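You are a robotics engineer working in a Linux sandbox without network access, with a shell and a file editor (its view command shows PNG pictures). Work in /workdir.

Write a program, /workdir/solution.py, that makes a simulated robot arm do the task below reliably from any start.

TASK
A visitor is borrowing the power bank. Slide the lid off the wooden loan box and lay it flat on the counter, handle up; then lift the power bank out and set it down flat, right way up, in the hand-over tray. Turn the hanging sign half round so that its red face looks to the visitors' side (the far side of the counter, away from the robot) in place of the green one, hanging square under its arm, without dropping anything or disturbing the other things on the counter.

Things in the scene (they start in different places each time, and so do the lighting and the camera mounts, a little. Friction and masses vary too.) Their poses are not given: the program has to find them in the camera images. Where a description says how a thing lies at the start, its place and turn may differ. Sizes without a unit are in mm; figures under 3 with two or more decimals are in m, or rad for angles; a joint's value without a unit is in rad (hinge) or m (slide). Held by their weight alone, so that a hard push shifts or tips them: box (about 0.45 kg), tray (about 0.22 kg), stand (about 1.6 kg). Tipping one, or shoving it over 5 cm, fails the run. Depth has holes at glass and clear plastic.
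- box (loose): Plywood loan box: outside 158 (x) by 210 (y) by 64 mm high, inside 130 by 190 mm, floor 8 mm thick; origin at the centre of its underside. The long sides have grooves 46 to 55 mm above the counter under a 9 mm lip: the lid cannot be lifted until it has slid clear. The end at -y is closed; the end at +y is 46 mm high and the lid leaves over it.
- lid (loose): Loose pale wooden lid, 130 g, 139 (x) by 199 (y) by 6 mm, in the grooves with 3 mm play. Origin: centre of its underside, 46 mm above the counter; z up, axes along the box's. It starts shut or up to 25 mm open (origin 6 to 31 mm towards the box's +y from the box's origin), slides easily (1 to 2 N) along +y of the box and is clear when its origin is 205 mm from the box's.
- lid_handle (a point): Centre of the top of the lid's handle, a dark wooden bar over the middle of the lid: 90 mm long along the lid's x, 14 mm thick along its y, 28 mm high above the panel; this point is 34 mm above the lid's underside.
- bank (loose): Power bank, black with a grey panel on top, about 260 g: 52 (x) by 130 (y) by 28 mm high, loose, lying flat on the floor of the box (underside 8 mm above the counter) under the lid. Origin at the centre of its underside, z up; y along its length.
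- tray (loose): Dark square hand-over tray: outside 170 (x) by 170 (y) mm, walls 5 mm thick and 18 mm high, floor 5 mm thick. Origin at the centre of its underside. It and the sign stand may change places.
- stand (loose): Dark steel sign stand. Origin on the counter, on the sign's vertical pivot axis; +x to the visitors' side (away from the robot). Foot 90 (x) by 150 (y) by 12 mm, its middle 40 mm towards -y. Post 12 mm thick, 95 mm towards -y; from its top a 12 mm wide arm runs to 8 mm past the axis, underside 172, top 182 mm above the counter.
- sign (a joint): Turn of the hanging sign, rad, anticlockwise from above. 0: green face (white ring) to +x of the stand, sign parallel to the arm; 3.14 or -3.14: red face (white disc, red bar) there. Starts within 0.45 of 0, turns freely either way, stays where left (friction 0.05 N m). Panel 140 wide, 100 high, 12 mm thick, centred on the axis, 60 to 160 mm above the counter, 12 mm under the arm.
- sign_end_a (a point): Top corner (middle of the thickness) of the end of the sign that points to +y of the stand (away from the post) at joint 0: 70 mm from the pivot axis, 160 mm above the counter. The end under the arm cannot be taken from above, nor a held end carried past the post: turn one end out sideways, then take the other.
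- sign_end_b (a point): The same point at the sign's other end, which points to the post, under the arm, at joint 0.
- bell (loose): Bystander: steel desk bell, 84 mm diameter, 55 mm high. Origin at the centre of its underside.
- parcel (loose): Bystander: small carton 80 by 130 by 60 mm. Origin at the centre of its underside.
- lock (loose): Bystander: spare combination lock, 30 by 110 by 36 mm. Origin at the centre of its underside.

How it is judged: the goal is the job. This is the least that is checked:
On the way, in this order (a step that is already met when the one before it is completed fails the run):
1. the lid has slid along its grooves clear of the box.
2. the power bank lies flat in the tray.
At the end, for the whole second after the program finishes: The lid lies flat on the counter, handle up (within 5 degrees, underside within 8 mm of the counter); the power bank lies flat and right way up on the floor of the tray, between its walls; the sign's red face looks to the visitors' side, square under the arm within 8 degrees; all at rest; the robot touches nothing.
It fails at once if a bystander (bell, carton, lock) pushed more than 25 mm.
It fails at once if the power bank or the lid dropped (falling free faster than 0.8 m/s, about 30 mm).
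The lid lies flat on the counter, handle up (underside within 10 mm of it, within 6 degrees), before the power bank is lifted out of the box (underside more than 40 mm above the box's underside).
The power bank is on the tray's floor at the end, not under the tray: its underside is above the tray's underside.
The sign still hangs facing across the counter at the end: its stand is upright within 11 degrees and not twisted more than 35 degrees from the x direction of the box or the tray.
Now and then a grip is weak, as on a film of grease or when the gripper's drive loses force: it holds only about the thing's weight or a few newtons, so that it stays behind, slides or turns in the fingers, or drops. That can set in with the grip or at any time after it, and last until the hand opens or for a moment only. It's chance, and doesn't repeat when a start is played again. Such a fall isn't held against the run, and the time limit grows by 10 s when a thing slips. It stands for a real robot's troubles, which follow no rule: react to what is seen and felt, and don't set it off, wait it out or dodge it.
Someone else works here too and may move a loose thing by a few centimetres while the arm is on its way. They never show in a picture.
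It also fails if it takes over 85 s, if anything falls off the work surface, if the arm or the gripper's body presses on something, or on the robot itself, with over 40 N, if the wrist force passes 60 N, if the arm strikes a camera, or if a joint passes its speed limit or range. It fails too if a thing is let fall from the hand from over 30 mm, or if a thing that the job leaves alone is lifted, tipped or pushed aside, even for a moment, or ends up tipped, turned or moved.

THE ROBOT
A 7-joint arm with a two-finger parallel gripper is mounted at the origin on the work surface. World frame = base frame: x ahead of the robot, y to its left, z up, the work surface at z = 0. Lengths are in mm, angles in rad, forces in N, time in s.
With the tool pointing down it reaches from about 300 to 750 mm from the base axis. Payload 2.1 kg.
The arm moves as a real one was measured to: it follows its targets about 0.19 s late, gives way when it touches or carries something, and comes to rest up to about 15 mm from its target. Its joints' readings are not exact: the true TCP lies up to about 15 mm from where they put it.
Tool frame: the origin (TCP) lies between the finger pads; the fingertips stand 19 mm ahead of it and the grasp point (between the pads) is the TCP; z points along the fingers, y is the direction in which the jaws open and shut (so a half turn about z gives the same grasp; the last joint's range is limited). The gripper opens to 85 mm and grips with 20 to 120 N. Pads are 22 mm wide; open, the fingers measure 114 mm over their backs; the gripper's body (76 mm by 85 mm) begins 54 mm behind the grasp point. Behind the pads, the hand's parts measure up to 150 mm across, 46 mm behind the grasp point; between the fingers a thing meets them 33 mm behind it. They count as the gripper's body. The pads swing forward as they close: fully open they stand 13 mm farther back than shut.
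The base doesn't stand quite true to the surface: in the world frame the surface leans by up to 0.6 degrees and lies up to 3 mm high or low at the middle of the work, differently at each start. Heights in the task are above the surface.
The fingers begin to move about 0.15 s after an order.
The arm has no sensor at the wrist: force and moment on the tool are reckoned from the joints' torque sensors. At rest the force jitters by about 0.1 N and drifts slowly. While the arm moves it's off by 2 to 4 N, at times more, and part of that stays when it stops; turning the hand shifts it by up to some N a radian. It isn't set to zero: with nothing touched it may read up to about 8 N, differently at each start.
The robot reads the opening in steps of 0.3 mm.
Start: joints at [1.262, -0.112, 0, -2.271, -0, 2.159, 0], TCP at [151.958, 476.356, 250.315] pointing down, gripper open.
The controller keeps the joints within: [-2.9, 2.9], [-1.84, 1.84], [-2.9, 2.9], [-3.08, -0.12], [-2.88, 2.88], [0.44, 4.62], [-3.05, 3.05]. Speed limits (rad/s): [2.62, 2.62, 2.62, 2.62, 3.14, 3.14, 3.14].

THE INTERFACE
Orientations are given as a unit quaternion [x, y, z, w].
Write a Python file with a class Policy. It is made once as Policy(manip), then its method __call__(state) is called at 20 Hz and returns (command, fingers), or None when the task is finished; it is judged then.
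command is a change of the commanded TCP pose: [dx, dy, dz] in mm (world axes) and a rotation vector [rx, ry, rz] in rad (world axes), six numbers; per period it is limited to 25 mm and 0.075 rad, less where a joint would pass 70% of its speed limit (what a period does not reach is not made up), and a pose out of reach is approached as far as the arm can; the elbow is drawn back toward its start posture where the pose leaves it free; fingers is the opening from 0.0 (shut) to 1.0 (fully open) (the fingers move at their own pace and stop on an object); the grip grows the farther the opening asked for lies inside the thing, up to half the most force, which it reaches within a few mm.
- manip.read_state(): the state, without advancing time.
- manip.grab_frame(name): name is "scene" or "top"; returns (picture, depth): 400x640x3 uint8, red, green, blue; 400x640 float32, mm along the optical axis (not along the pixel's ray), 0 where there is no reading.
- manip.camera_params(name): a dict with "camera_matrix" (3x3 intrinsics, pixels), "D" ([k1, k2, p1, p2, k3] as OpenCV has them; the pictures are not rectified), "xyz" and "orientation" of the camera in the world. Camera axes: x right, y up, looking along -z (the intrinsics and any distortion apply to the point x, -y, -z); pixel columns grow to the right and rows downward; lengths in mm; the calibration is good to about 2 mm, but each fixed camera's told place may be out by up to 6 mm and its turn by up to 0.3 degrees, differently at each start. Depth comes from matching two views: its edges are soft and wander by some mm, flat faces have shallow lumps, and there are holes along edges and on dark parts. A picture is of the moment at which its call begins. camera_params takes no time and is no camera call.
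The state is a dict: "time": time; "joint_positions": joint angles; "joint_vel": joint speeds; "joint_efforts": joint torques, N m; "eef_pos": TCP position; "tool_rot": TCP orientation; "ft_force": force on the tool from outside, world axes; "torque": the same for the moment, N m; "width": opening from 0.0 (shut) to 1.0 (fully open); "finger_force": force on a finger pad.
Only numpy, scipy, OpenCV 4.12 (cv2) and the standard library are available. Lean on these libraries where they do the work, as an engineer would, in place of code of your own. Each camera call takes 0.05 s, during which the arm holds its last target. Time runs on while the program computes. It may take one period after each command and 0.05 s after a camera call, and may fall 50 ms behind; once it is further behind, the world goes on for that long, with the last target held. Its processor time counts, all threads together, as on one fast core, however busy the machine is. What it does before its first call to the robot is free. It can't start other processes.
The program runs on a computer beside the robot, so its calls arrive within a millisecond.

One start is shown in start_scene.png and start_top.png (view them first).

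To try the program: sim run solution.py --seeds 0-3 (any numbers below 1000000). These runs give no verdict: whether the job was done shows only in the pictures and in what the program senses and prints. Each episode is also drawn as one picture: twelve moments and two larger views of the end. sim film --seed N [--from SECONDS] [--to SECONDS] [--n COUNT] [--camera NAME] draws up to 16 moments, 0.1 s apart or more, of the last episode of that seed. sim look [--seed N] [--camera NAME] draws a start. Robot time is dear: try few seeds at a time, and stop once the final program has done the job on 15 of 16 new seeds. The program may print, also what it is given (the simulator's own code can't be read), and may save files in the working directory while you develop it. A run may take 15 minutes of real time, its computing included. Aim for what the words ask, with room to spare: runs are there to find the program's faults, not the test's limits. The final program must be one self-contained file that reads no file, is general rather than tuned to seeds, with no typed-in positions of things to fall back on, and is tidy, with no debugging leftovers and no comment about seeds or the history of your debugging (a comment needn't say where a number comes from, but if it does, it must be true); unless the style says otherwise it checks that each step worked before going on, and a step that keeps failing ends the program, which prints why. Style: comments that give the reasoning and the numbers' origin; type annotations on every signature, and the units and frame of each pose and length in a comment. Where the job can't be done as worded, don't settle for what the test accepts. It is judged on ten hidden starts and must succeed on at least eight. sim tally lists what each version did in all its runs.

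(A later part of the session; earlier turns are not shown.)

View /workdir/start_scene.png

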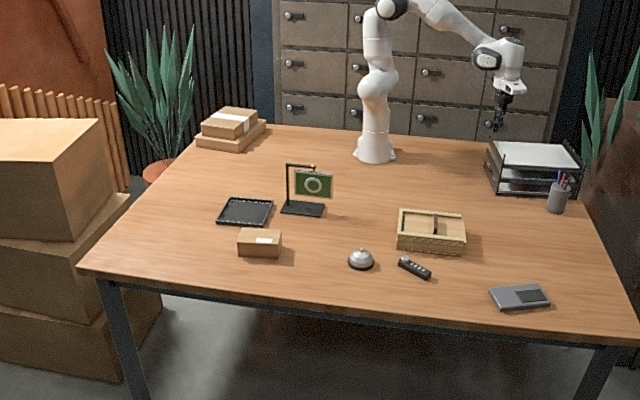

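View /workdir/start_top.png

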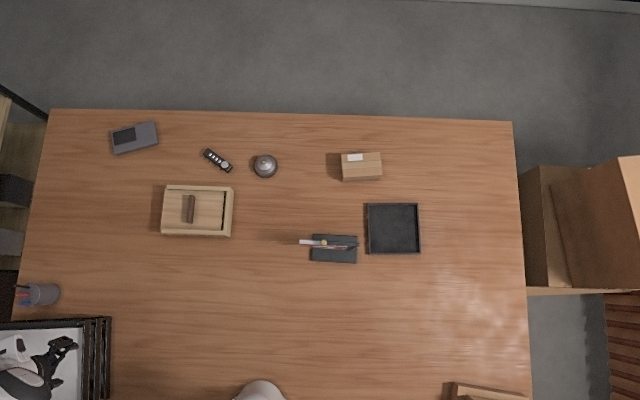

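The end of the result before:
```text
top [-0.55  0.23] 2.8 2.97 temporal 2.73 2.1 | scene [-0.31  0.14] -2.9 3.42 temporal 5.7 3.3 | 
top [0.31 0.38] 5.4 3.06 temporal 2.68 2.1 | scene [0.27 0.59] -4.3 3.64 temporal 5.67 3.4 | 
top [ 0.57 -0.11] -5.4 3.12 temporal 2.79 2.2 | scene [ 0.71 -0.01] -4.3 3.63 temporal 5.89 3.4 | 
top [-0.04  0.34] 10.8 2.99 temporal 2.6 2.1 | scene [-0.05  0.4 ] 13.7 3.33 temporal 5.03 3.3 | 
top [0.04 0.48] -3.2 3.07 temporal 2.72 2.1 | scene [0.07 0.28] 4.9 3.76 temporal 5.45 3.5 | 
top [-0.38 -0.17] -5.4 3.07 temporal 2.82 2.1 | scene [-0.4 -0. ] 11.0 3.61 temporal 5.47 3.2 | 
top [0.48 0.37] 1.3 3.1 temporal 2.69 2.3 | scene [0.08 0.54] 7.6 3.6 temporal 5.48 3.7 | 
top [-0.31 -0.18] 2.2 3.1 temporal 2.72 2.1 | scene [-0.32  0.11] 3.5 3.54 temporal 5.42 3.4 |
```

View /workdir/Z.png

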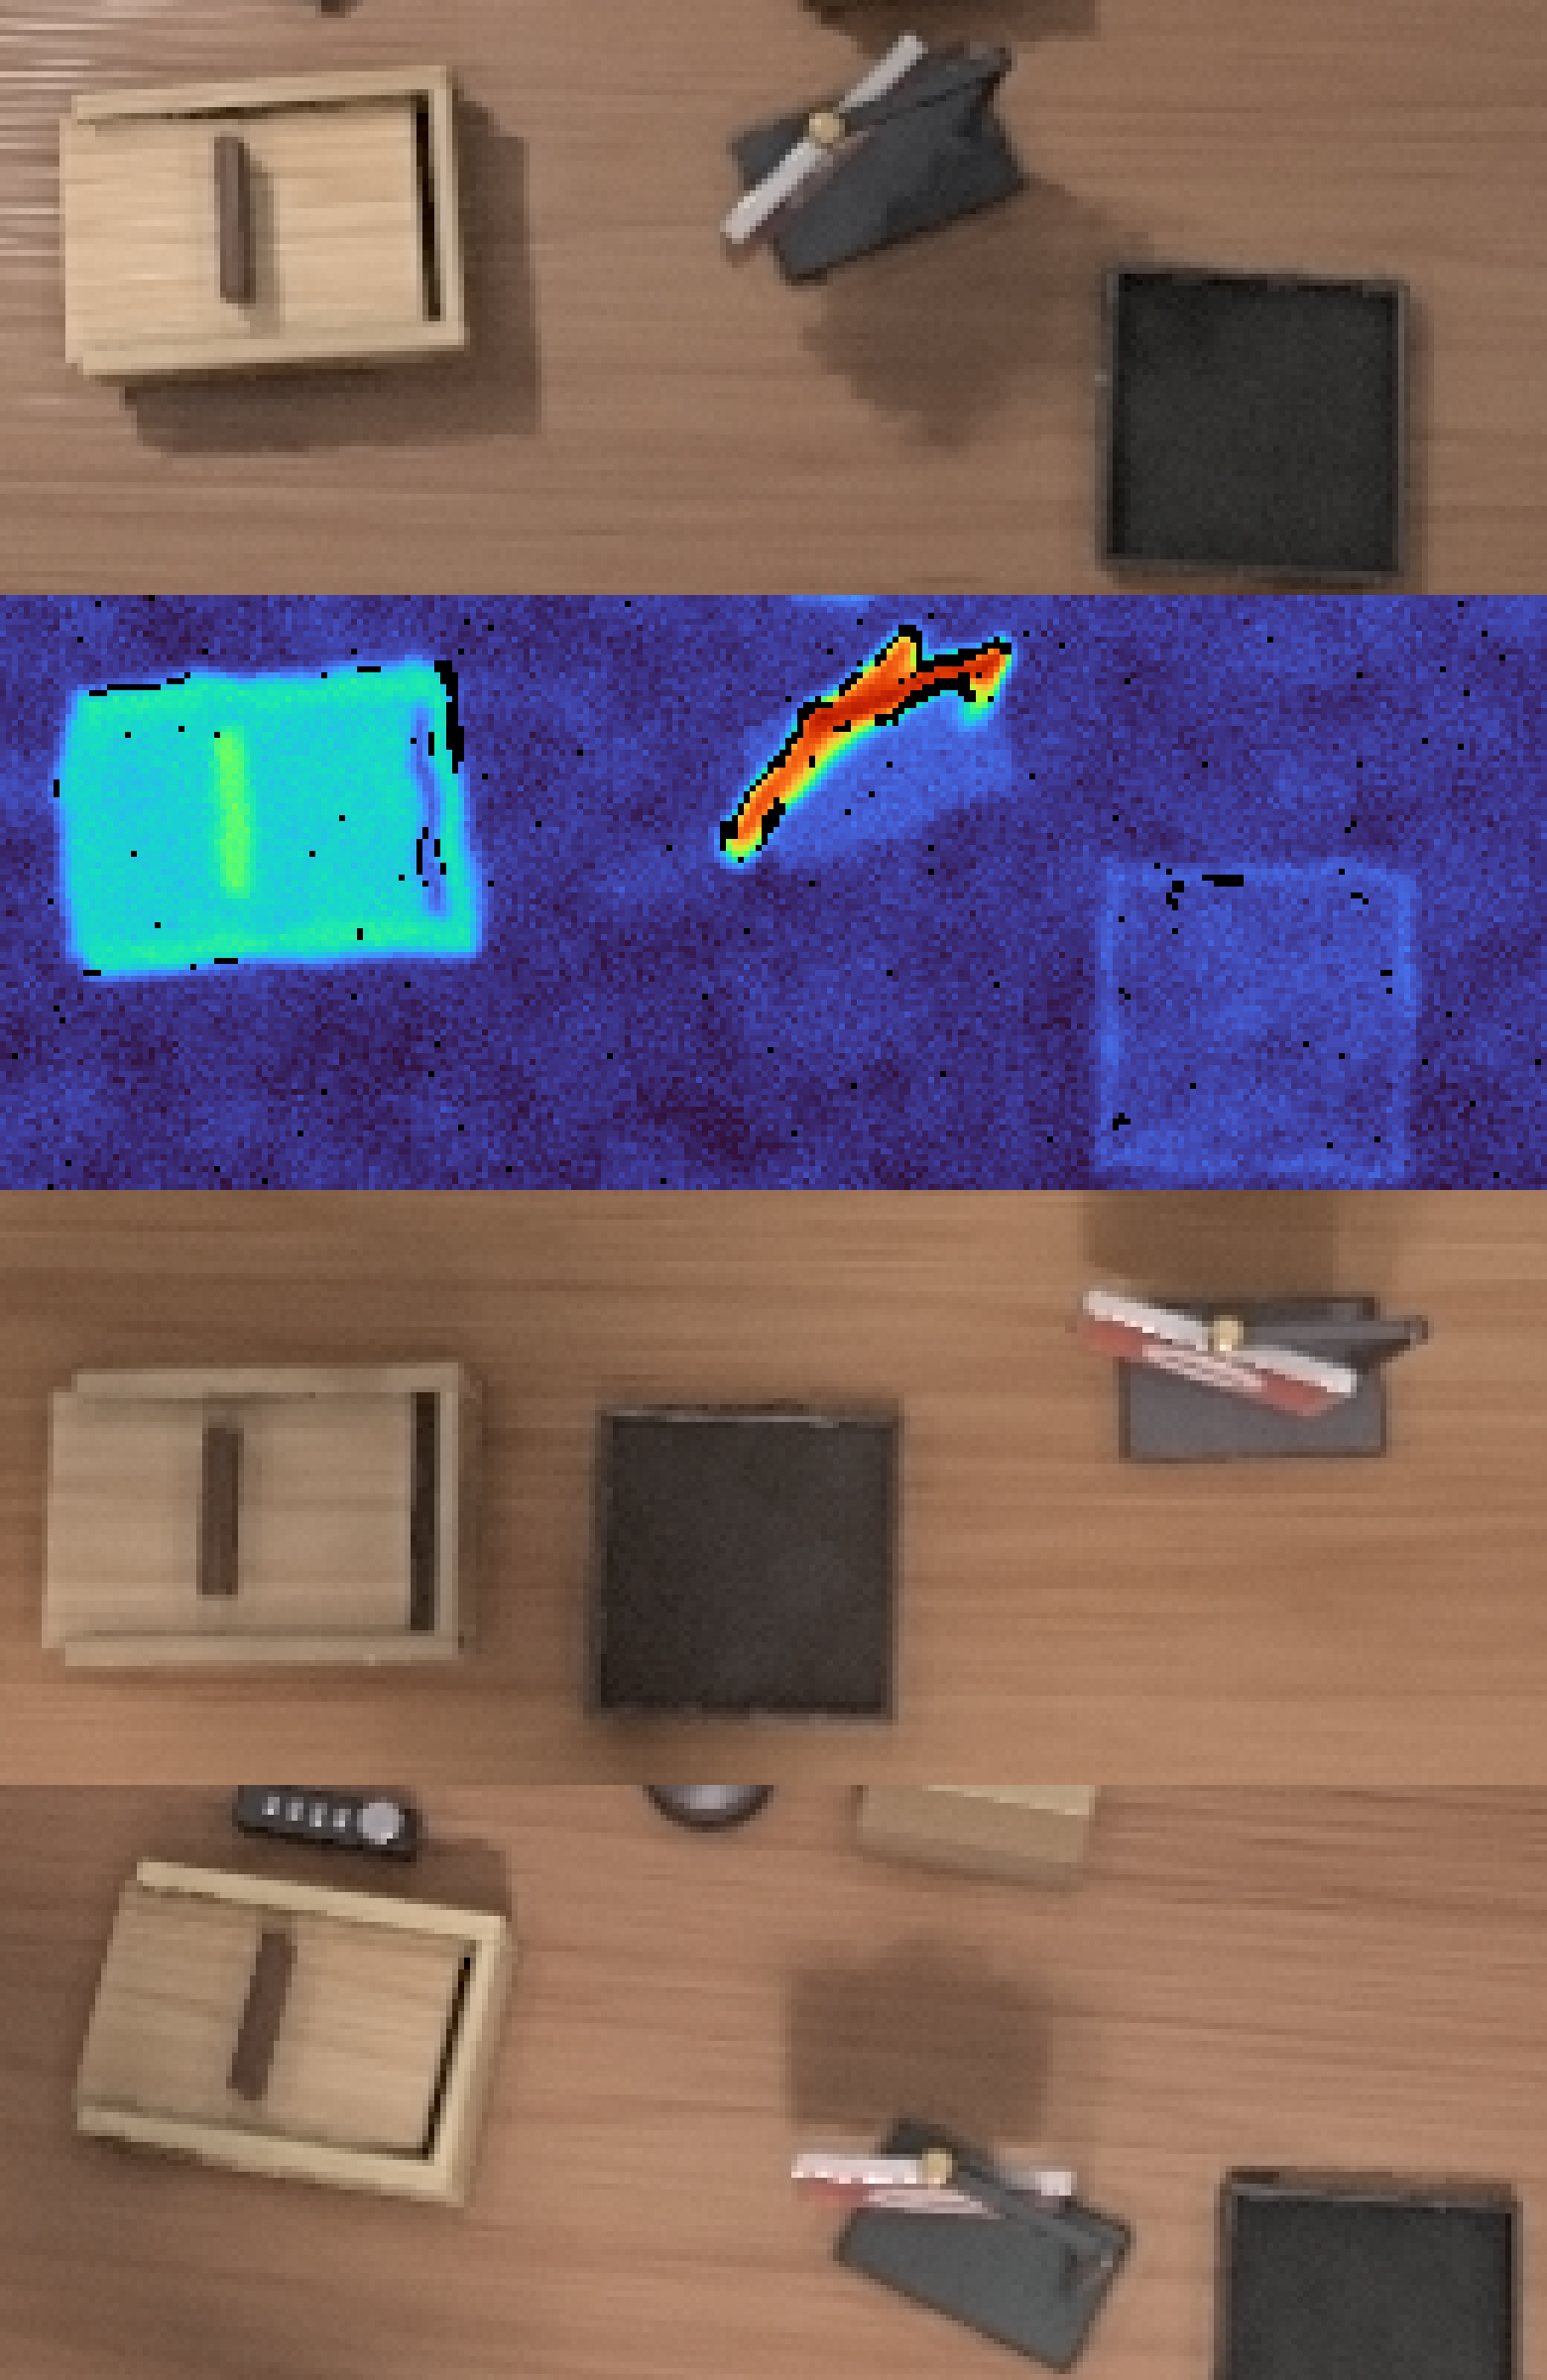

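```bash
cd /workdir; cat > exp1.py <<'E'
import numpy as np, pickle, time
from scipy.spatial.transform import Rotation as R
class Policy:
    def __init__(s, manip):
        s.m=manip; s.g=s.run(); s.log=[]; s.f=1.; s.fr=[]; s.tag=''
    def __call__(s, st):
        s.st=st
        try: d=next(s.g)
        except StopIteration:
            pickle.dump((s.log,s.fr),open('/workdir/data/exp1_%d.pkl'%time.time_ns(),'wb')); return None
        s.log.append(dict(st,cmd=s.c.copy(),tag=s.tag))
        return np.r_[d[:3],0,0,d[3]],s.f
    def go(s,t,T,hold=1.):
        a=s.c.copy(); t=np.array(t,float); n=int(T*20)
        for i in range(1,n+1):
            u=i/n; u=u*u*(3-2*u); c=a+(t-a)*u; d=c-s.c; s.c=c; yield d
        for i in range(int(hold*20)): yield np.zeros(4)
    def snap(s): s.fr.append((s.st,[(s.m.grab_frame(n),s.m.camera_params(n)) for n in('top','scene')]))
    def run(s):
        s.c=np.array([151.958, 476.356, 250.315,1.262])
        s.tag='a'; yield from s.go([420,330,250,0],2); s.snap()
        s.tag='b'; yield from s.go([380,0,150,0],1.5); s.snap()
        s.f=0
        s.tag='c'; yield from s.go([380,0,50,0],1.); s.snap()
        s.tag='touch'; f0=s.st['ft_force'][2]
        while s.st['ft_force'][2]-f0<20 and s.c[2]>-30:
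            s.c=s.c+[0,0,-1,0]; yield np.array([0,0,-1.,0])
        yield from s.go(s.c,.1,.6)
        s.tag='d'; yield from s.go([380,0,80,0],1.)
        s.f=1
        s.tag='e'; yield from s.go([380,200,130,0],3.)
        s.tag='f'; yield from s.go([385,200,130,0],.3)
        s.tag='g'; yield from s.go([390,200,130,0],.3)
        s.tag='h'; yield from s.go([380,200,130,0],.3)
        s.tag='i'; yield from s.go([380,200,130,1.57],1.8);s.snap()
        s.tag='j'; yield from s.go([650,0,260,1.57],1.8);s.snap()
        s.tag='k'; yield from s.go([450,-350,260,0],1.8);s.snap()
E
sim run exp1.py --seeds 1; cat > a1.py <<'E'
import pickle,glob,numpy as np,cv2
from scipy.spatial.transform import Rotation as R
np.set_printoptions(precision=1,suppress=True,linewidth=200)
log,fr=pickle.load(open(sorted(glob.glob('data/exp1*'))[-1],'rb'))
for i,l in enumerate(log):
    if i%4 and not (l['tag']=='touch'): continue
    e=(R.from_quat(l['tool_rot'])*(R.from_euler('z',l['cmd'][3])*R.from_euler('x',np.pi)).inv()).as_rotvec(degrees=True)
    print(l['tag'],'%.2f'%l['time'],l['cmd'][:3],l['eef_pos']-l['cmd'][:3],e,l['ft_force'],'%.2f'%l['width'],'%.0f'%l['finger_force'])
cv2.imwrite('Z.png',np.vstack([np.hstack([f[1][0][0][0],f[1][1][0][0]]) for f in fr])[...,::-1])
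E
python3 a1.py
```

View /workdir/Z.png

```text
seed 1: ran (30.11 s, 0.06 s of it while the program computed)
  peaks (forces smoothed over 0.04 s; joint_speed as a share of its limit): {'wrist_N': 16.87, 'joint_speed': 0.41}
seed 1 drawn, picture: /workdir/pics/film_9_1.png
1 run
a 0.00 [152.5 476.1 250.3] [-0.4  0.6  0.5] [ 0.1 -0.   0.1] [-0.4 -2.3 -0.5] 1.00 0
a 0.20 [163.5 470.1 250.3] [-11.1   6.5   0.5] [ 0.1 -0.   3.1] [-0.7 -2.3 -0.6] 1.00 0
a 0.40 [186.6 457.5 250.3] [-26.2  16.4   0.5] [0.1 0.  7.6] [-1.9 -0.9 -0.4] 1.00 0
a 0.60 [218.5 440.  250.2] [-35.6  24.5  -0.6] [ 0.   0.2 10.8] [-1.8 -1.7 -0.9] 1.00 0
a 0.80 [256.1 419.5 250.2] [-40.7  29.2  -2.3] [-0.   0.5 12.8] [-3.4 -1.3 -1.2] 1.00 0
a 1.00 [296.  397.7 250.1] [-43.2  30.7  -2.7] [ 0.1  0.7 13.7] [-4.  -0.7  0.8] 1.00 0
a 1.20 [335.2 376.3 250.1] [-44.4  27.2  -2.9] [ 0.3  0.9 13.7] [-3.5 -1.1  0.5] 1.00 0
a 1.40 [370.3 357.1 250.1] [-44.5  19.8  -2.2] [ 0.5  0.9 12.6] [-4.7 -2.7  1. ] 1.00 0
a 1.60 [398.2 341.9 250. ] [-39.   13.3   0.4] [ 0.9  0.6 10.5] [-4.9 -1.4 -0.7] 1.00 0
a 1.80 [415.7 332.3 250. ] [-27.4   6.8   0.5] [0.8 0.2 7.3] [-7.3 -1.4 -0.6] 1.00 0
a 2.00 [420. 330. 250.] [-11.4  -0.8  -0.7] [0.6 0.  3.3] [-6.6 -1.4  1. ] 1.00 0
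a 2.20 [420. 330. 250.] [-2.8 -3.9 -1.8] [ 0.5 -0.1  1.3] [-7.4 -1.9 -0.9] 1.00 0
a 2.40 [420. 330. 250.] [-2.2 -3.1 -2.1] [ 0.4 -0.1  1. ] [-7.3 -1.6 -0.8] 1.00 0
a 2.60 [420. 330. 250.] [-2.6 -2.4 -1.9] [ 0.4 -0.1  0.9] [-7.2 -1.6 -1.1] 1.00 0
a 2.80 [420. 330. 250.] [-2.4 -2.6 -1.9] [ 0.4 -0.2  0.9] [-7.3 -1.4 -1.1] 1.00 0
b 3.00 [419.9 328.9 249.7] [-2.2 -1.7 -1.5] [ 0.4 -0.2  0.9] [-7.5 -1.4 -1. ] 1.00 0
b 3.30 [417.  305.6 242.6] [ 1.  21.3  5.6] [ 0.4 -0.2  0.8] [-7.9 -1.  -1. ] 1.00 0
b 3.50 [411.4 258.7 228.4] [ 9.3 56.7 14.8] [ 0.   0.3 -0.2] [-6.   1.7 -0.4] 1.00 0
b 3.70 [404.  197.8 209.9] [16.9 78.9 16.6] [-0.6  1.3 -1. ] [-5.9  1.3 -2. ] 1.00 0
b 3.90 [396.  132.2 190.1] [22.8 82.2 18. ] [-0.9  1.5 -1.3] [-6.5  0.9  0.7] 1.00 0
b 4.10 [388.6  71.3 171.6] [22.5 73.  17.7] [-0.8  1.6 -1.5] [-5.8  1.1 -1.8] 1.00 0
b 4.30 [383.   24.4 157.4] [17.2 55.  13.8] [-0.6  1.6 -1.6] [-6.4  0.  -0. ] 1.00 0
b 4.50 [380.1   1.1 150.3] [10.  28.9  6.4] [-0.2  1.5 -1.5] [-5.9 -2.3 -0.6] 1.00 0
b 4.70 [380.   0. 150.] [ 4.1  3.9 -1.4] [ 0.1  1.4 -1.4] [-6.9 -1.6 -0.6] 1.00 0
b 4.90 [380.   0. 150.] [ 3.  -0.1 -2.8] [ 0.1  1.3 -1.1] [-6.3 -0.3  0.6] 1.00 0
b 5.10 [380.   0. 150.] [ 3.3  1.1 -2.1] [-0.3  1.1 -0.8] [-6.3 -0.9  0.1] 1.00 0
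b 5.30 [380.   0. 150.] [ 3.3  0.1 -1.7] [-0.6  1.  -0.6] [-6.3 -0.5  0.4] 1.00 0
b 5.50 [380.   0. 150.] [ 3.2 -1.2 -1.4] [-0.9  1.  -0.4] [-6.3 -0.5  0.7] 1.00 0
c 5.80 [380.    0.  143.9] [ 3.1 -2.3  4.9] [-1.3  0.9 -0.2] [-6.6 -0.4  0.8] 1.00 0
c 6.00 [380.    0.  121.8] [ 2.8 -1.7 25.4] [-1.1  0.5 -0.2] [-7.5 -1.1  2. ] 0.78 0
c 6.20 [380.    0.   92.5] [ 1.2 -0.4 41. ] [-0.7 -0.1 -0.2] [-8.  -0.9  2. ] 0.42 0
c 6.40 [380.    0.   65.6] [-0.4  0.7 41.3] [-0.4 -0.3 -0.2] [-8.5 -0.9  1.5] 0.06 0
c 6.60 [380.    0.   50.7] [-1.1  1.3 27.5] [-0.3 -0.1 -0.2] [-4.9 -0.8  0.4] 0.00 0
c 6.80 [380.   0.  50.] [-3.2  1.   6.8] [-0.4  0.3 -0.1] [-5.1 -0.8  0.4] 0.00 0
c 7.00 [380.   0.  50.] [-4.9  0.4 -0.2] [-0.6  0.6 -0.1] [-4.4 -0.2  1.1] 0.00 0
c 7.20 [380.   0.  50.] [-4.2  0.2  0.1] [-0.6  0.5 -0.1] [-5.  -0.5  0.9] 0.00 0
c 7.40 [380.   0.  50.] [-3.9  0.1  0.2] [-0.6  0.5 -0.2] [-5.2 -0.6  0.8] 0.00 0
c 7.60 [380.   0.  50.] [-3.9  0.2  0.2] [-0.6  0.5 -0.2] [-5.3 -0.5  0.9] 0.00 0
touch 7.70 [380.   0.  49.] [-3.9  0.2  1.2] [-0.6  0.5 -0.2] [-5.2 -0.6  0.8] 0.00 0
touch 7.85 [380.   0.  48.] [-3.9  0.2  2.2] [-0.6  0.5 -0.2] [-5.3 -0.5  0.9] 0.00 0
touch 7.90 [380.   0.  47.] [-3.9  0.2  3.2] [-0.6  0.5 -0.2] [-5.3 -0.6  0.9] 0.00 0
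touch 7.95 [380.   0.  46.] [-3.8  0.2  4.2] [-0.6  0.5 -0.2] [-5.2 -0.7  0.9] 0.00 0
touch 8.00 [380.   0.  45.] [-3.7  0.2  5.2] [-0.6  0.5 -0.2] [-5.1 -0.7  1. ] 0.00 0
touch 8.05 [380.   0.  44.] [-3.5  0.3  6.2] [-0.5  0.4 -0.1] [-5.4 -0.7  1.1] 0.00 0
touch 8.10 [380.   0.  43.] [-3.4  0.3  7. ] [-0.5  0.4 -0.1] [-5.4 -0.8  1.3] 0.00 0
touch 8.15 [380.   0.  42.] [-3.2  0.4  7.6] [-0.5  0.3 -0.1] [-5.2 -0.6  1.5] 0.00 0
touch 8.20 [380.   0.  41.] [-3.2  0.4  8. ] [-0.5  0.3 -0.1] [-5.1 -0.5  1.5] 0.00 0
touch 8.25 [380.   0.  40.] [-3.2  0.4  8.3] [-0.5  0.3 -0.1] [-5.5 -0.4  1.5] 0.00 0
touch 8.30 [380.   0.  39.] [-3.2  0.4  8.3] [-0.5  0.3 -0.1] [-5.5 -0.9  1.8] 0.00 0
touch 8.35 [380.   0.  38.] [-3.3  0.4  8.3] [-0.5  0.3 -0.1] [-5.5 -1.1  1.8] 0.00 0
touch 8.40 [380.   0.  37.] [-3.4  0.4  8.3] [-0.5  0.3 -0.1] [-5.4 -0.9  1.9] 0.00 0
touch 8.45 [380.   0.  36.] [-3.6  0.4  8.2] [-0.5  0.3 -0.1] [-5.4 -0.8  1.4] 0.00 0
touch 8.50 [380.   0.  35.] [-3.7  0.4  8.1] [-0.5  0.3 -0.1] [-5.5 -0.9  2. ] 0.00 0
touch 8.55 [380.   0.  34.] [-3.8  0.4  8. ] [-0.5  0.3 -0.1] [-5.7 -0.9  2.1] 0.00 0
touch 8.60 [380.   0.  33.] [-3.9  0.4  8. ] [-0.5  0.3 -0.1] [-5.8 -0.7  1.9] 0.00 0
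touch 8.65 [380.   0.  32.] [-4.1  0.4  7.9] [-0.5  0.3 -0.1] [-5.9 -0.9  1.9] 0.00 0
touch 8.70 [380.   0.  31.] [-4.2  0.4  7.9] [-0.5  0.3 -0.1] [-6.  -1.1  2. ] 0.00 0
touch 8.75 [380.   0.  30.] [-4.3  0.4  7.9] [-0.5  0.3 -0.1] [-5.8 -0.8  1.9] 0.00 0
touch 8.80 [380.   0.  29.] [-4.4  0.4  7.9] [-0.5  0.3 -0.1] [-6.  -0.7  1.9] 0.00 0
touch 8.85 [380.   0.  28.] [-4.5  0.4  7.9] [-0.5  0.3 -0.1] [-6.1 -0.8  2.2] 0.00 0
touch 8.90 [380.   0.  27.] [-4.6  0.5  8. ] [-0.5  0.3 -0.1] [-6.3 -0.9  2.4] 0.00 0
touch 8.95 [380.   0.  26.] [-4.7  0.5  8. ] [-0.5  0.3 -0.1] [-6.4 -0.8  2. ] 0.00 0
touch 9.00 [380.   0.  25.] [-4.7  0.5  8. ] [-0.5  0.3 -0.1] [-6.4 -0.8  1.9] 0.00 0
touch 9.05 [380.   0.  24.] [-4.7  0.5  8.1] [-0.5  0.3 -0.1] [-6.1 -0.8  1.8] 0.00 0
touch 9.10 [380.   0.  23.] [-4.7  0.5  8.1] [-0.5  0.3 -0.1] [-6.2 -1.3  1.8] 0.00 0
touch 9.15 [380.   0.  22.] [-4.7  0.5  8.2] [-0.5  0.3 -0.1] [-6.1 -1.5  2.2] 0.00 0
touch 9.20 [380.   0.  21.] [-4.7  0.5  8.2] [-0.5  0.3 -0.1] [-6.  -1.4  2.3] 0.00 0
touch 9.25 [380.   0.  20.] [-4.7  0.5  8.2] [-0.5  0.3 -0.1] [-6.  -1.2  2.2] 0.00 0
touch 9.30 [380.   0.  19.] [-4.7  0.5  8.3] [-0.5  0.3 -0.1] [-6.2 -0.8  2. ] 0.00 0
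touch 9.35 [380.   0.  18.] [-4.7  0.5  8.3] [-0.5  0.3 -0.1] [-6.4 -0.8  2.2] 0.00 0
touch 9.40 [380.   0.  17.] [-4.6  0.5  8.3] [-0.5  0.3 -0.1] [-6.6 -0.9  1.8] 0.00 0
touch 9.45 [380.   0.  17.] [-4.5  0.5  7.7] [-0.5  0.3 -0.1] [-15.2  -2.2  22.5] 0.00 10
touch 9.50 [380.   0.  17.] [-4.5  0.5  7.8] [-0.5  0.3 -0.1] [-12.7  -1.5  12.3] 0.00 5
touch 9.55 [380.   0.  17.] [-4.5  0.4  7.8] [-0.4  0.3 -0.1] [-12.7  -0.9  13.1] 0.00 6
touch 9.60 [380.   0.  17.] [-4.5  0.4  7.8] [-0.4  0.3 -0.1] [-12.8  -1.1  14.1] 0.00 6
touch 9.65 [380.   0.  17.] [-4.5  0.4  7.7] [-0.4  0.3 -0.1] [-12.9  -1.3  13.9] 0.00 6
touch 9.70 [380.   0.  17.] [-4.5  0.4  7.7] [-0.4  0.3 -0.1] [-13.   -1.3  14.6] 0.00 6
touch 9.75 [380.   0.  17.] [-4.5  0.4  7.7] [-0.4  0.3 -0.2] [-13.   -1.3  14.8] 0.00 6
touch 9.80 [380.   0.  17.] [-4.5  0.4  7.7] [-0.4  0.3 -0.2] [-13.3  -1.3  15.1] 0.00 7
touch 9.85 [380.   0.  17.] [-4.5  0.4  7.7] [-0.4  0.3 -0.2] [-13.3  -1.3  15.3] 0.00 7
touch 9.90 [380.   0.  17.] [-4.5  0.4  7.7] [-0.4  0.3 -0.2] [-13.3  -1.3  15.5] 0.00 7
touch 9.95 [380.   0.  17.] [-4.5  0.4  7.7] [-0.4  0.3 -0.2] [-13.5  -1.3  15.7] 0.00 7
touch 10.00 [380.   0.  17.] [-4.5  0.4  7.7] [-0.4  0.3 -0.2] [-13.4  -1.3  15.9] 0.00 7
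touch 10.05 [380.   0.  17.] [-4.5  0.4  7.7] [-0.4  0.3 -0.2] [-13.5  -1.3  16.2] 0.00 7
touch 10.10 [380.   0.  17.] [-4.5  0.4  7.7] [-0.4  0.3 -0.2] [-13.6  -1.3  16.3] 0.00 7
d 10.30 [380.    0.   23.6] [-4.5  0.4  1.2] [-0.3  0.3 -0.2] [-13.5  -1.4  16.5] 0.00 7
d 10.50 [380.    0.   39.2] [ -4.4   0.4 -14.3] [-0.3  0.3 -0.2] [-11.   -1.3   7.4] 0.00 3
d 10.70 [380.    0.   57.8] [ -0.7   0.6 -29.3] [-0.3 -0.  -0.2] [-6.8 -1.5 -1.1] 0.00 0
d 10.90 [380.    0.   73.4] [  2.5   1.3 -30.7] [-0.1  0.  -0.3] [-4.8 -1.4 -1.2] 0.00 0
d 11.10 [380.   0.  80.] [  4.5   2.1 -18.7] [ 0.2 -0.1 -0.4] [-5.4 -0.7 -2.1] 0.00 0
d 11.30 [380.   0.  80.] [ 5.9  2.5 -6.3] [ 0.3 -0.4 -0.4] [-5.8 -2.4 -2.1] 0.00 0
d 11.50 [380.   0.  80.] [ 6.2  2.5 -4. ] [ 0.4 -0.5 -0.4] [-5.4 -2.3 -2.1] 0.00 0
d 11.70 [380.   0.  80.] [ 6.1  2.5 -4.1] [ 0.4 -0.4 -0.4] [-5.3 -2.3 -2.1] 0.00 0
d 11.90 [380.   0.  80.] [ 6.1  2.5 -4.1] [ 0.3 -0.4 -0.4] [-5.3 -2.3 -2.1] 0.00 0
d 12.10 [380.   0.  80.] [ 6.1  2.5 -4.1] [ 0.3 -0.4 -0.4] [-5.3 -2.3 -2.1] 0.00 0
e 12.30 [380.    2.5  80.6] [ 6.1 -0.1 -4.7] [ 0.3 -0.4 -0.4] [-5.3 -2.3 -1.9] 0.00 0
e 12.50 [380.    9.7  82.4] [ 5.9 -5.8 -6.5] [ 0.3 -0.4 -0.2] [-5.5 -2.8 -0.8] 0.33 0
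e 12.70 [380.   20.8  85.2] [  5.4 -12.2  -9.2] [ 0.3 -0.3  0.5] [-5.9 -2.7  0.5] 0.68 0
e 12.90 [380.   35.1  88.8] [  4.2 -20.  -11.9] [ 0.2 -0.1  0.6] [-5.4 -3.  -0.4] 0.99 0
e 13.10 [380.   51.9  93. ] [  4.  -22.8 -12.3] [ 0.1 -0.2  0.7] [-6.  -3.  -0.3] 1.00 0
e 13.30 [380.   70.4  97.6] [  2.7 -24.4 -12.7] [ 0.  -0.3  0.9] [-5.8 -2.4  0.1] 1.00 0
e 13.50 [380.   90.  102.5] [  2.2 -26.2 -12.8] [-0.1 -0.4  1. ] [-5.5 -2.1  0.9] 1.00 0
e 13.70 [380.  110.  107.5] [  2.4 -27.3 -12.7] [-0.2 -0.4  1.1] [-5.5 -2.4 -1. ] 1.00 0
e 13.90 [380.  129.6 112.4] [  2.6 -27.3 -12.5] [-0.3 -0.5  1.2] [-6.  -1.5 -2.1] 1.00 0
e 14.10 [380.  148.1 117. ] [  2.8 -26.4 -12.1] [-0.4 -0.6  1.2] [-6.1 -1.9 -1.1] 1.00 0
e 14.30 [380.  164.9 121.2] [  2.8 -24.8 -11. ] [-0.4 -0.7  1.3] [-6.3 -2.2 -1.2] 1.00 0
e 14.50 [380.  179.2 124.8] [  2.6 -22.3  -9.1] [-0.4 -0.8  1.3] [-7.2 -2.  -1.9] 1.00 0
e 14.70 [380.  190.3 127.6] [  2.3 -19.   -6.9] [-0.4 -0.9  1.3] [-5.9 -1.7 -1.1] 1.00 0
e 14.90 [380.  197.5 129.4] [  1.9 -14.9  -4.5] [-0.4 -1.   1.2] [-6.3 -1.2 -1.2] 1.00 0
e 15.10 [380. 200. 130.] [ 1.5 -9.6 -2.1] [-0.3 -1.1  1.2] [-6.6 -3.  -0.6] 1.00 0
e 15.30 [380. 200. 130.] [ 0.9 -5.4 -0.7] [-0.3 -1.1  1.2] [-6.6 -2.6 -1.3] 1.00 0
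e 15.50 [380. 200. 130.] [ 0.6 -4.5 -0.6] [-0.3 -1.1  1.2] [-6.1 -3.  -1.1] 1.00 0
e 15.70 [380. 200. 130.] [ 0.6 -4.7 -0.6] [-0.2 -1.1  1.1] [-6.3 -3.1 -1.2] 1.00 0
e 15.90 [380. 200. 130.] [ 0.6 -4.6 -0.6] [-0.1 -1.1  1.1] [-6.5 -2.8 -1.4] 1.00 0
e 16.10 [380. 200. 130.] [ 0.5 -4.4 -0.6] [-0.1 -1.1  1.1] [-6.6 -3.  -1. ] 1.00 0
f 16.30 [383.7 200.  130. ] [-3.3 -4.2 -0.6] [-0.1 -1.   1.1] [-6.8 -2.9 -1.2] 1.00 0
f 16.50 [385. 200. 130.] [-2.7 -4.1 -0.2] [ 0.  -1.   0.9] [-7.6 -2.7 -1.1] 1.00 0
f 16.70 [385. 200. 130.] [-0.4 -3.9 -0.2] [ 0.1 -1.   0.8] [-8.4 -2.1 -0.3] 1.00 0
f 16.90 [385. 200. 130.] [-0.2 -3.6 -0.7] [ 0.1 -0.9  0.8] [-8.2 -2.2 -0.2] 1.00 0
f 17.10 [385. 200. 130.] [-0.3 -3.4 -0.7] [ 0.2 -0.9  0.8] [-8.3 -2.2 -0.1] 1.00 0
f 17.30 [385. 200. 130.] [-0.3 -3.3 -0.7] [ 0.2 -0.9  0.8] [-8.4 -2.2 -0.1] 1.00 0
g 17.50 [386.3 200.  130. ] [-1.6 -3.2 -0.7] [ 0.2 -0.9  0.8] [-8.2 -2.3 -0.2] 1.00 0
g 17.70 [390. 200. 130.] [-4.7 -3.2 -0.5] [ 0.3 -0.9  0.7] [-8.5 -1.9 -0.5] 1.00 0
g 17.90 [390. 200. 130.] [-1.8 -3.1  0. ] [ 0.3 -0.9  0.5] [-8.2 -1.1  0.1] 1.00 0
g 18.10 [390. 200. 130.] [-0.6 -2.9 -0.4] [ 0.3 -0.9  0.5] [-8.5 -1.2  0.2] 1.00 0
g 18.30 [390. 200. 130.] [-0.7 -2.6 -0.7] [ 0.3 -0.8  0.5] [-8.4 -1.6  0.4] 1.00 0
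g 18.50 [390. 200. 130.] [-0.7 -2.5 -0.7] [ 0.4 -0.8  0.5] [-8.5 -1.7  0.5] 1.00 0
g 18.70 [390. 200. 130.] [-0.8 -2.5 -0.7] [ 0.4 -0.8  0.5] [-8.4 -1.6  0.5] 1.00 0
h 18.90 [382.6 200.  130. ] [ 6.6 -2.5 -0.7] [ 0.4 -0.8  0.5] [-8.3 -1.9  0.5] 1.00 0
h 19.10 [380. 200. 130.] [ 7.5 -1.1 -1. ] [ 0.3 -0.6  0.7] [-7.1 -2.6  0.2] 1.00 0
h 19.30 [380. 200. 130.] [ 6.   0.8 -1.1] [ 0.3 -0.5  0.9] [-6.5 -2.9  0.3] 1.00 0
h 19.50 [380. 200. 130.] [ 5.9  0.8 -1.2] [ 0.3 -0.5  0.8] [-6.4 -3.   0.5] 1.00 0
h 19.70 [380. 200. 130.] [ 6.   0.6 -1.1] [ 0.3 -0.5  0.8] [-6.5 -3.   0.4] 1.00 0
h 19.90 [380. 200. 130.] [ 6.   0.7 -1.1] [ 0.3 -0.5  0.8] [-6.6 -3.   0.2] 1.00 0
i 20.10 [380. 200. 130.] [ 6.   0.7 -1.1] [ 0.3 -0.5  0. ] [-6.6 -3.1  0.1] 1.00 0
i 20.30 [380. 200. 130.] [ 5.7  1.2 -1.1] [ 0.3 -0.5 -5.8] [-6.5 -3.4 -0.1] 1.00 0
i 20.50 [380. 200. 130.] [ 4.8  2.9 -1.1] [  0.4  -0.4 -12.1] [-5.5 -3.6 -0.6] 1.00 0
i 20.70 [380. 200. 130.] [ 4.8  3.  -1.1] [  0.4  -0.4 -16.4] [-4.6 -5.   1.5] 1.00 0
i 20.90 [380. 200. 130.] [ 4.9  2.8 -1.1] [  0.5  -0.4 -18.8] [-3.8 -5.3 -1. ] 1.00 0
i 21.10 [380. 200. 130.] [ 4.8  2.9 -1.1] [  0.6  -0.3 -19.3] [-1.7 -5.  -0.5] 1.00 0
i 21.30 [380. 200. 130.] [ 4.7  3.1 -1.1] [  0.6  -0.3 -18. ] [-0.1 -2.7 -0.7] 1.00 0
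i 21.50 [380. 200. 130.] [ 4.7  3.2 -1.1] [  0.7  -0.3 -14.8] [-0.3 -2.1  0.2] 1.00 0
i 21.70 [380. 200. 130.] [ 4.6  3.3 -1.1] [ 0.7 -0.3 -9.8] [ 0.5 -2.3  0.2] 1.00 0
i 21.90 [380. 200. 130.] [ 4.6  3.4 -1.1] [ 0.7 -0.3 -3.8] [ 1.3 -1.2  0.5] 1.00 0
i 22.10 [380. 200. 130.] [ 4.6  3.4 -1.2] [ 0.7 -0.3 -1.6] [ 1.4 -1.2 -0.3] 1.00 0
i 22.30 [380. 200. 130.] [ 4.6  3.4 -1.2] [ 0.7 -0.3 -1.2] [ 1.5 -1.4 -0.3] 1.00 0
i 22.50 [380. 200. 130.] [ 4.6  3.4 -1.2] [ 0.7 -0.3 -1.2] [ 1.4 -1.3 -0.2] 1.00 0
i 22.70 [380. 200. 130.] [ 4.6  3.4 -1.2] [ 0.7 -0.3 -1.1] [ 1.4 -1.3 -0.3] 1.00 0
j 23.00 [382.4 198.2 131.2] [ 2.1  5.2 -2.3] [ 0.7 -0.3 -1.1] [ 1.4 -1.3 -0.2] 1.00 0
j 23.20 [400.  185.2 139.6] [-15.3  18.  -10.8] [ 0.7 -0.3 -1. ] [ 1.4 -0.5 -0.2] 1.00 0
j 23.40 [430.9 162.3 154.5] [-38.   31.9 -22.1] [ 0.7 -0.3 -0.8] [-0.5  0.4 -1.6] 1.00 0
j 23.60 [470.7 132.8 173.7] [-50.9  38.5 -24.8] [ 1.  -0.5 -1. ] [ 0.1  1.2 -1.5] 1.00 0
j 23.80 [515. 100. 195.] [-58.1  40.7 -23. ] [ 1.1 -1.  -1. ] [ 0.7 -0.5 -1.6] 1.00 0
j 24.00 [559.3  67.2 216.3] [-60.5  39.2 -21.4] [ 0.8 -1.3 -0.9] [ 0.4  1.3 -1.5] 1.00 0
j 24.20 [599.1  37.7 235.5] [-57.3  33.1 -18.8] [-0.  -1.5 -0.8] [-0.1  0.5 -0.3] 1.00 0
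j 24.40 [630.   14.8 250.4] [-48.4  24.2 -14.4] [-0.7 -1.4 -0.7] [-0.3  1.2 -1.8] 1.00 0
j 24.60 [647.6   1.8 258.8] [-33.1  13.1  -8.3] [-0.9 -1.2 -0.7] [ 1.3  0.1 -1.1] 1.00 0
j 24.80 [650.   0. 260.] [-13.1  -0.9  -1.8] [-1.1 -1.  -0.7] [ 0.5  0.3 -0.1] 1.00 0
j 25.00 [650.   0. 260.] [-4.  -4.1 -1.6] [-1.2 -0.8 -0.6] [ 1.  -0.5 -0.1] 1.00 0
j 25.20 [650.   0. 260.] [-2.4 -1.4 -2.6] [-1.1 -0.7 -0.4] [ 1.4 -0.7  0.5] 1.00 0
j 25.40 [650.   0. 260.] [-2.1 -0.7 -2.4] [-0.9 -0.7 -0.4] [ 1.3 -0.8  0.2] 1.00 0
j 25.60 [650.   0. 260.] [-1.9 -0.5 -2.4] [-0.7 -0.7 -0.4] [ 1.4 -0.7  0.1] 1.00 0
k 25.90 [648.2  -3.1 260. ] [-0.1  3.3 -2.6] [-0.4 -0.7  0.4] [ 1.6 -0.5  0.1] 1.00 0
k 26.10 [635.2 -25.9 260. ] [13.  24.1 -2.6] [-0.4 -0.7  6.1] [ 2.   0.7 -0.5] 1.00 0
k 26.30 [612.3 -66.  260. ] [33.9 46.3 -3.7] [-0.4 -0.4 12.3] [ 2.8  1.  -0.6] 1.00 0
k 26.50 [ 582.8 -117.6  260. ] [46.7 57.5 -6.2] [-0.4  0.6 16.4] [ 1.7  0.3 -2.6] 1.00 0
k 26.70 [ 550. -175.  260.] [50.9 61.1 -4.5] [-0.2  1.1 18.5] [ 0.  -0.2  0.2] 1.00 0
k 26.90 [ 517.2 -232.4  260. ] [49.3 59.9 -2.8] [ 0.1  1.1 18.8] [-1.  -1.  -0.5] 1.00 0
k 27.10 [ 487.7 -284.   260. ] [42.7 53.9 -2.4] [ 0.4  0.9 17.4] [-1.8 -2.8 -0.4] 1.00 0
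k 27.30 [ 464.8 -324.1  260. ] [32.3 42.2 -2.2] [ 0.6  0.7 14.2] [-4.2 -1.8 -2. ] 1.00 0
k 27.50 [ 451.8 -346.9  260. ] [18.9 24.  -1.9] [0.5 0.7 9.2] [-5.4 -2.4 -1.6] 1.00 0
k 27.70 [ 450. -350.  260.] [ 3.7  3.3 -1.8] [0.4 0.6 3.3] [-5.  -1.6  0.2] 1.00 0
k 27.90 [ 450. -350.  260.] [-0.6 -2.4 -1.9] [0.5 0.6 1.2] [-5.2 -0.4  0.1] 1.00 0
k 28.10 [ 450. -350.  260.] [ 1.8  0.6 -2.3] [0.6 0.5 1. ] [-5.5 -1.4  0.3] 1.00 0
k 28.30 [ 450. -350.  260.] [ 2.5  1.3 -2.6] [0.7 0.5 0.9] [-5.4 -1.7 -0.1] 1.00 0
k 28.50 [ 450. -350.  260.] [ 2.4  1.  -2.9] [0.8 0.4 0.8] [-5.3 -1.9  0.2] 1.00 0
```

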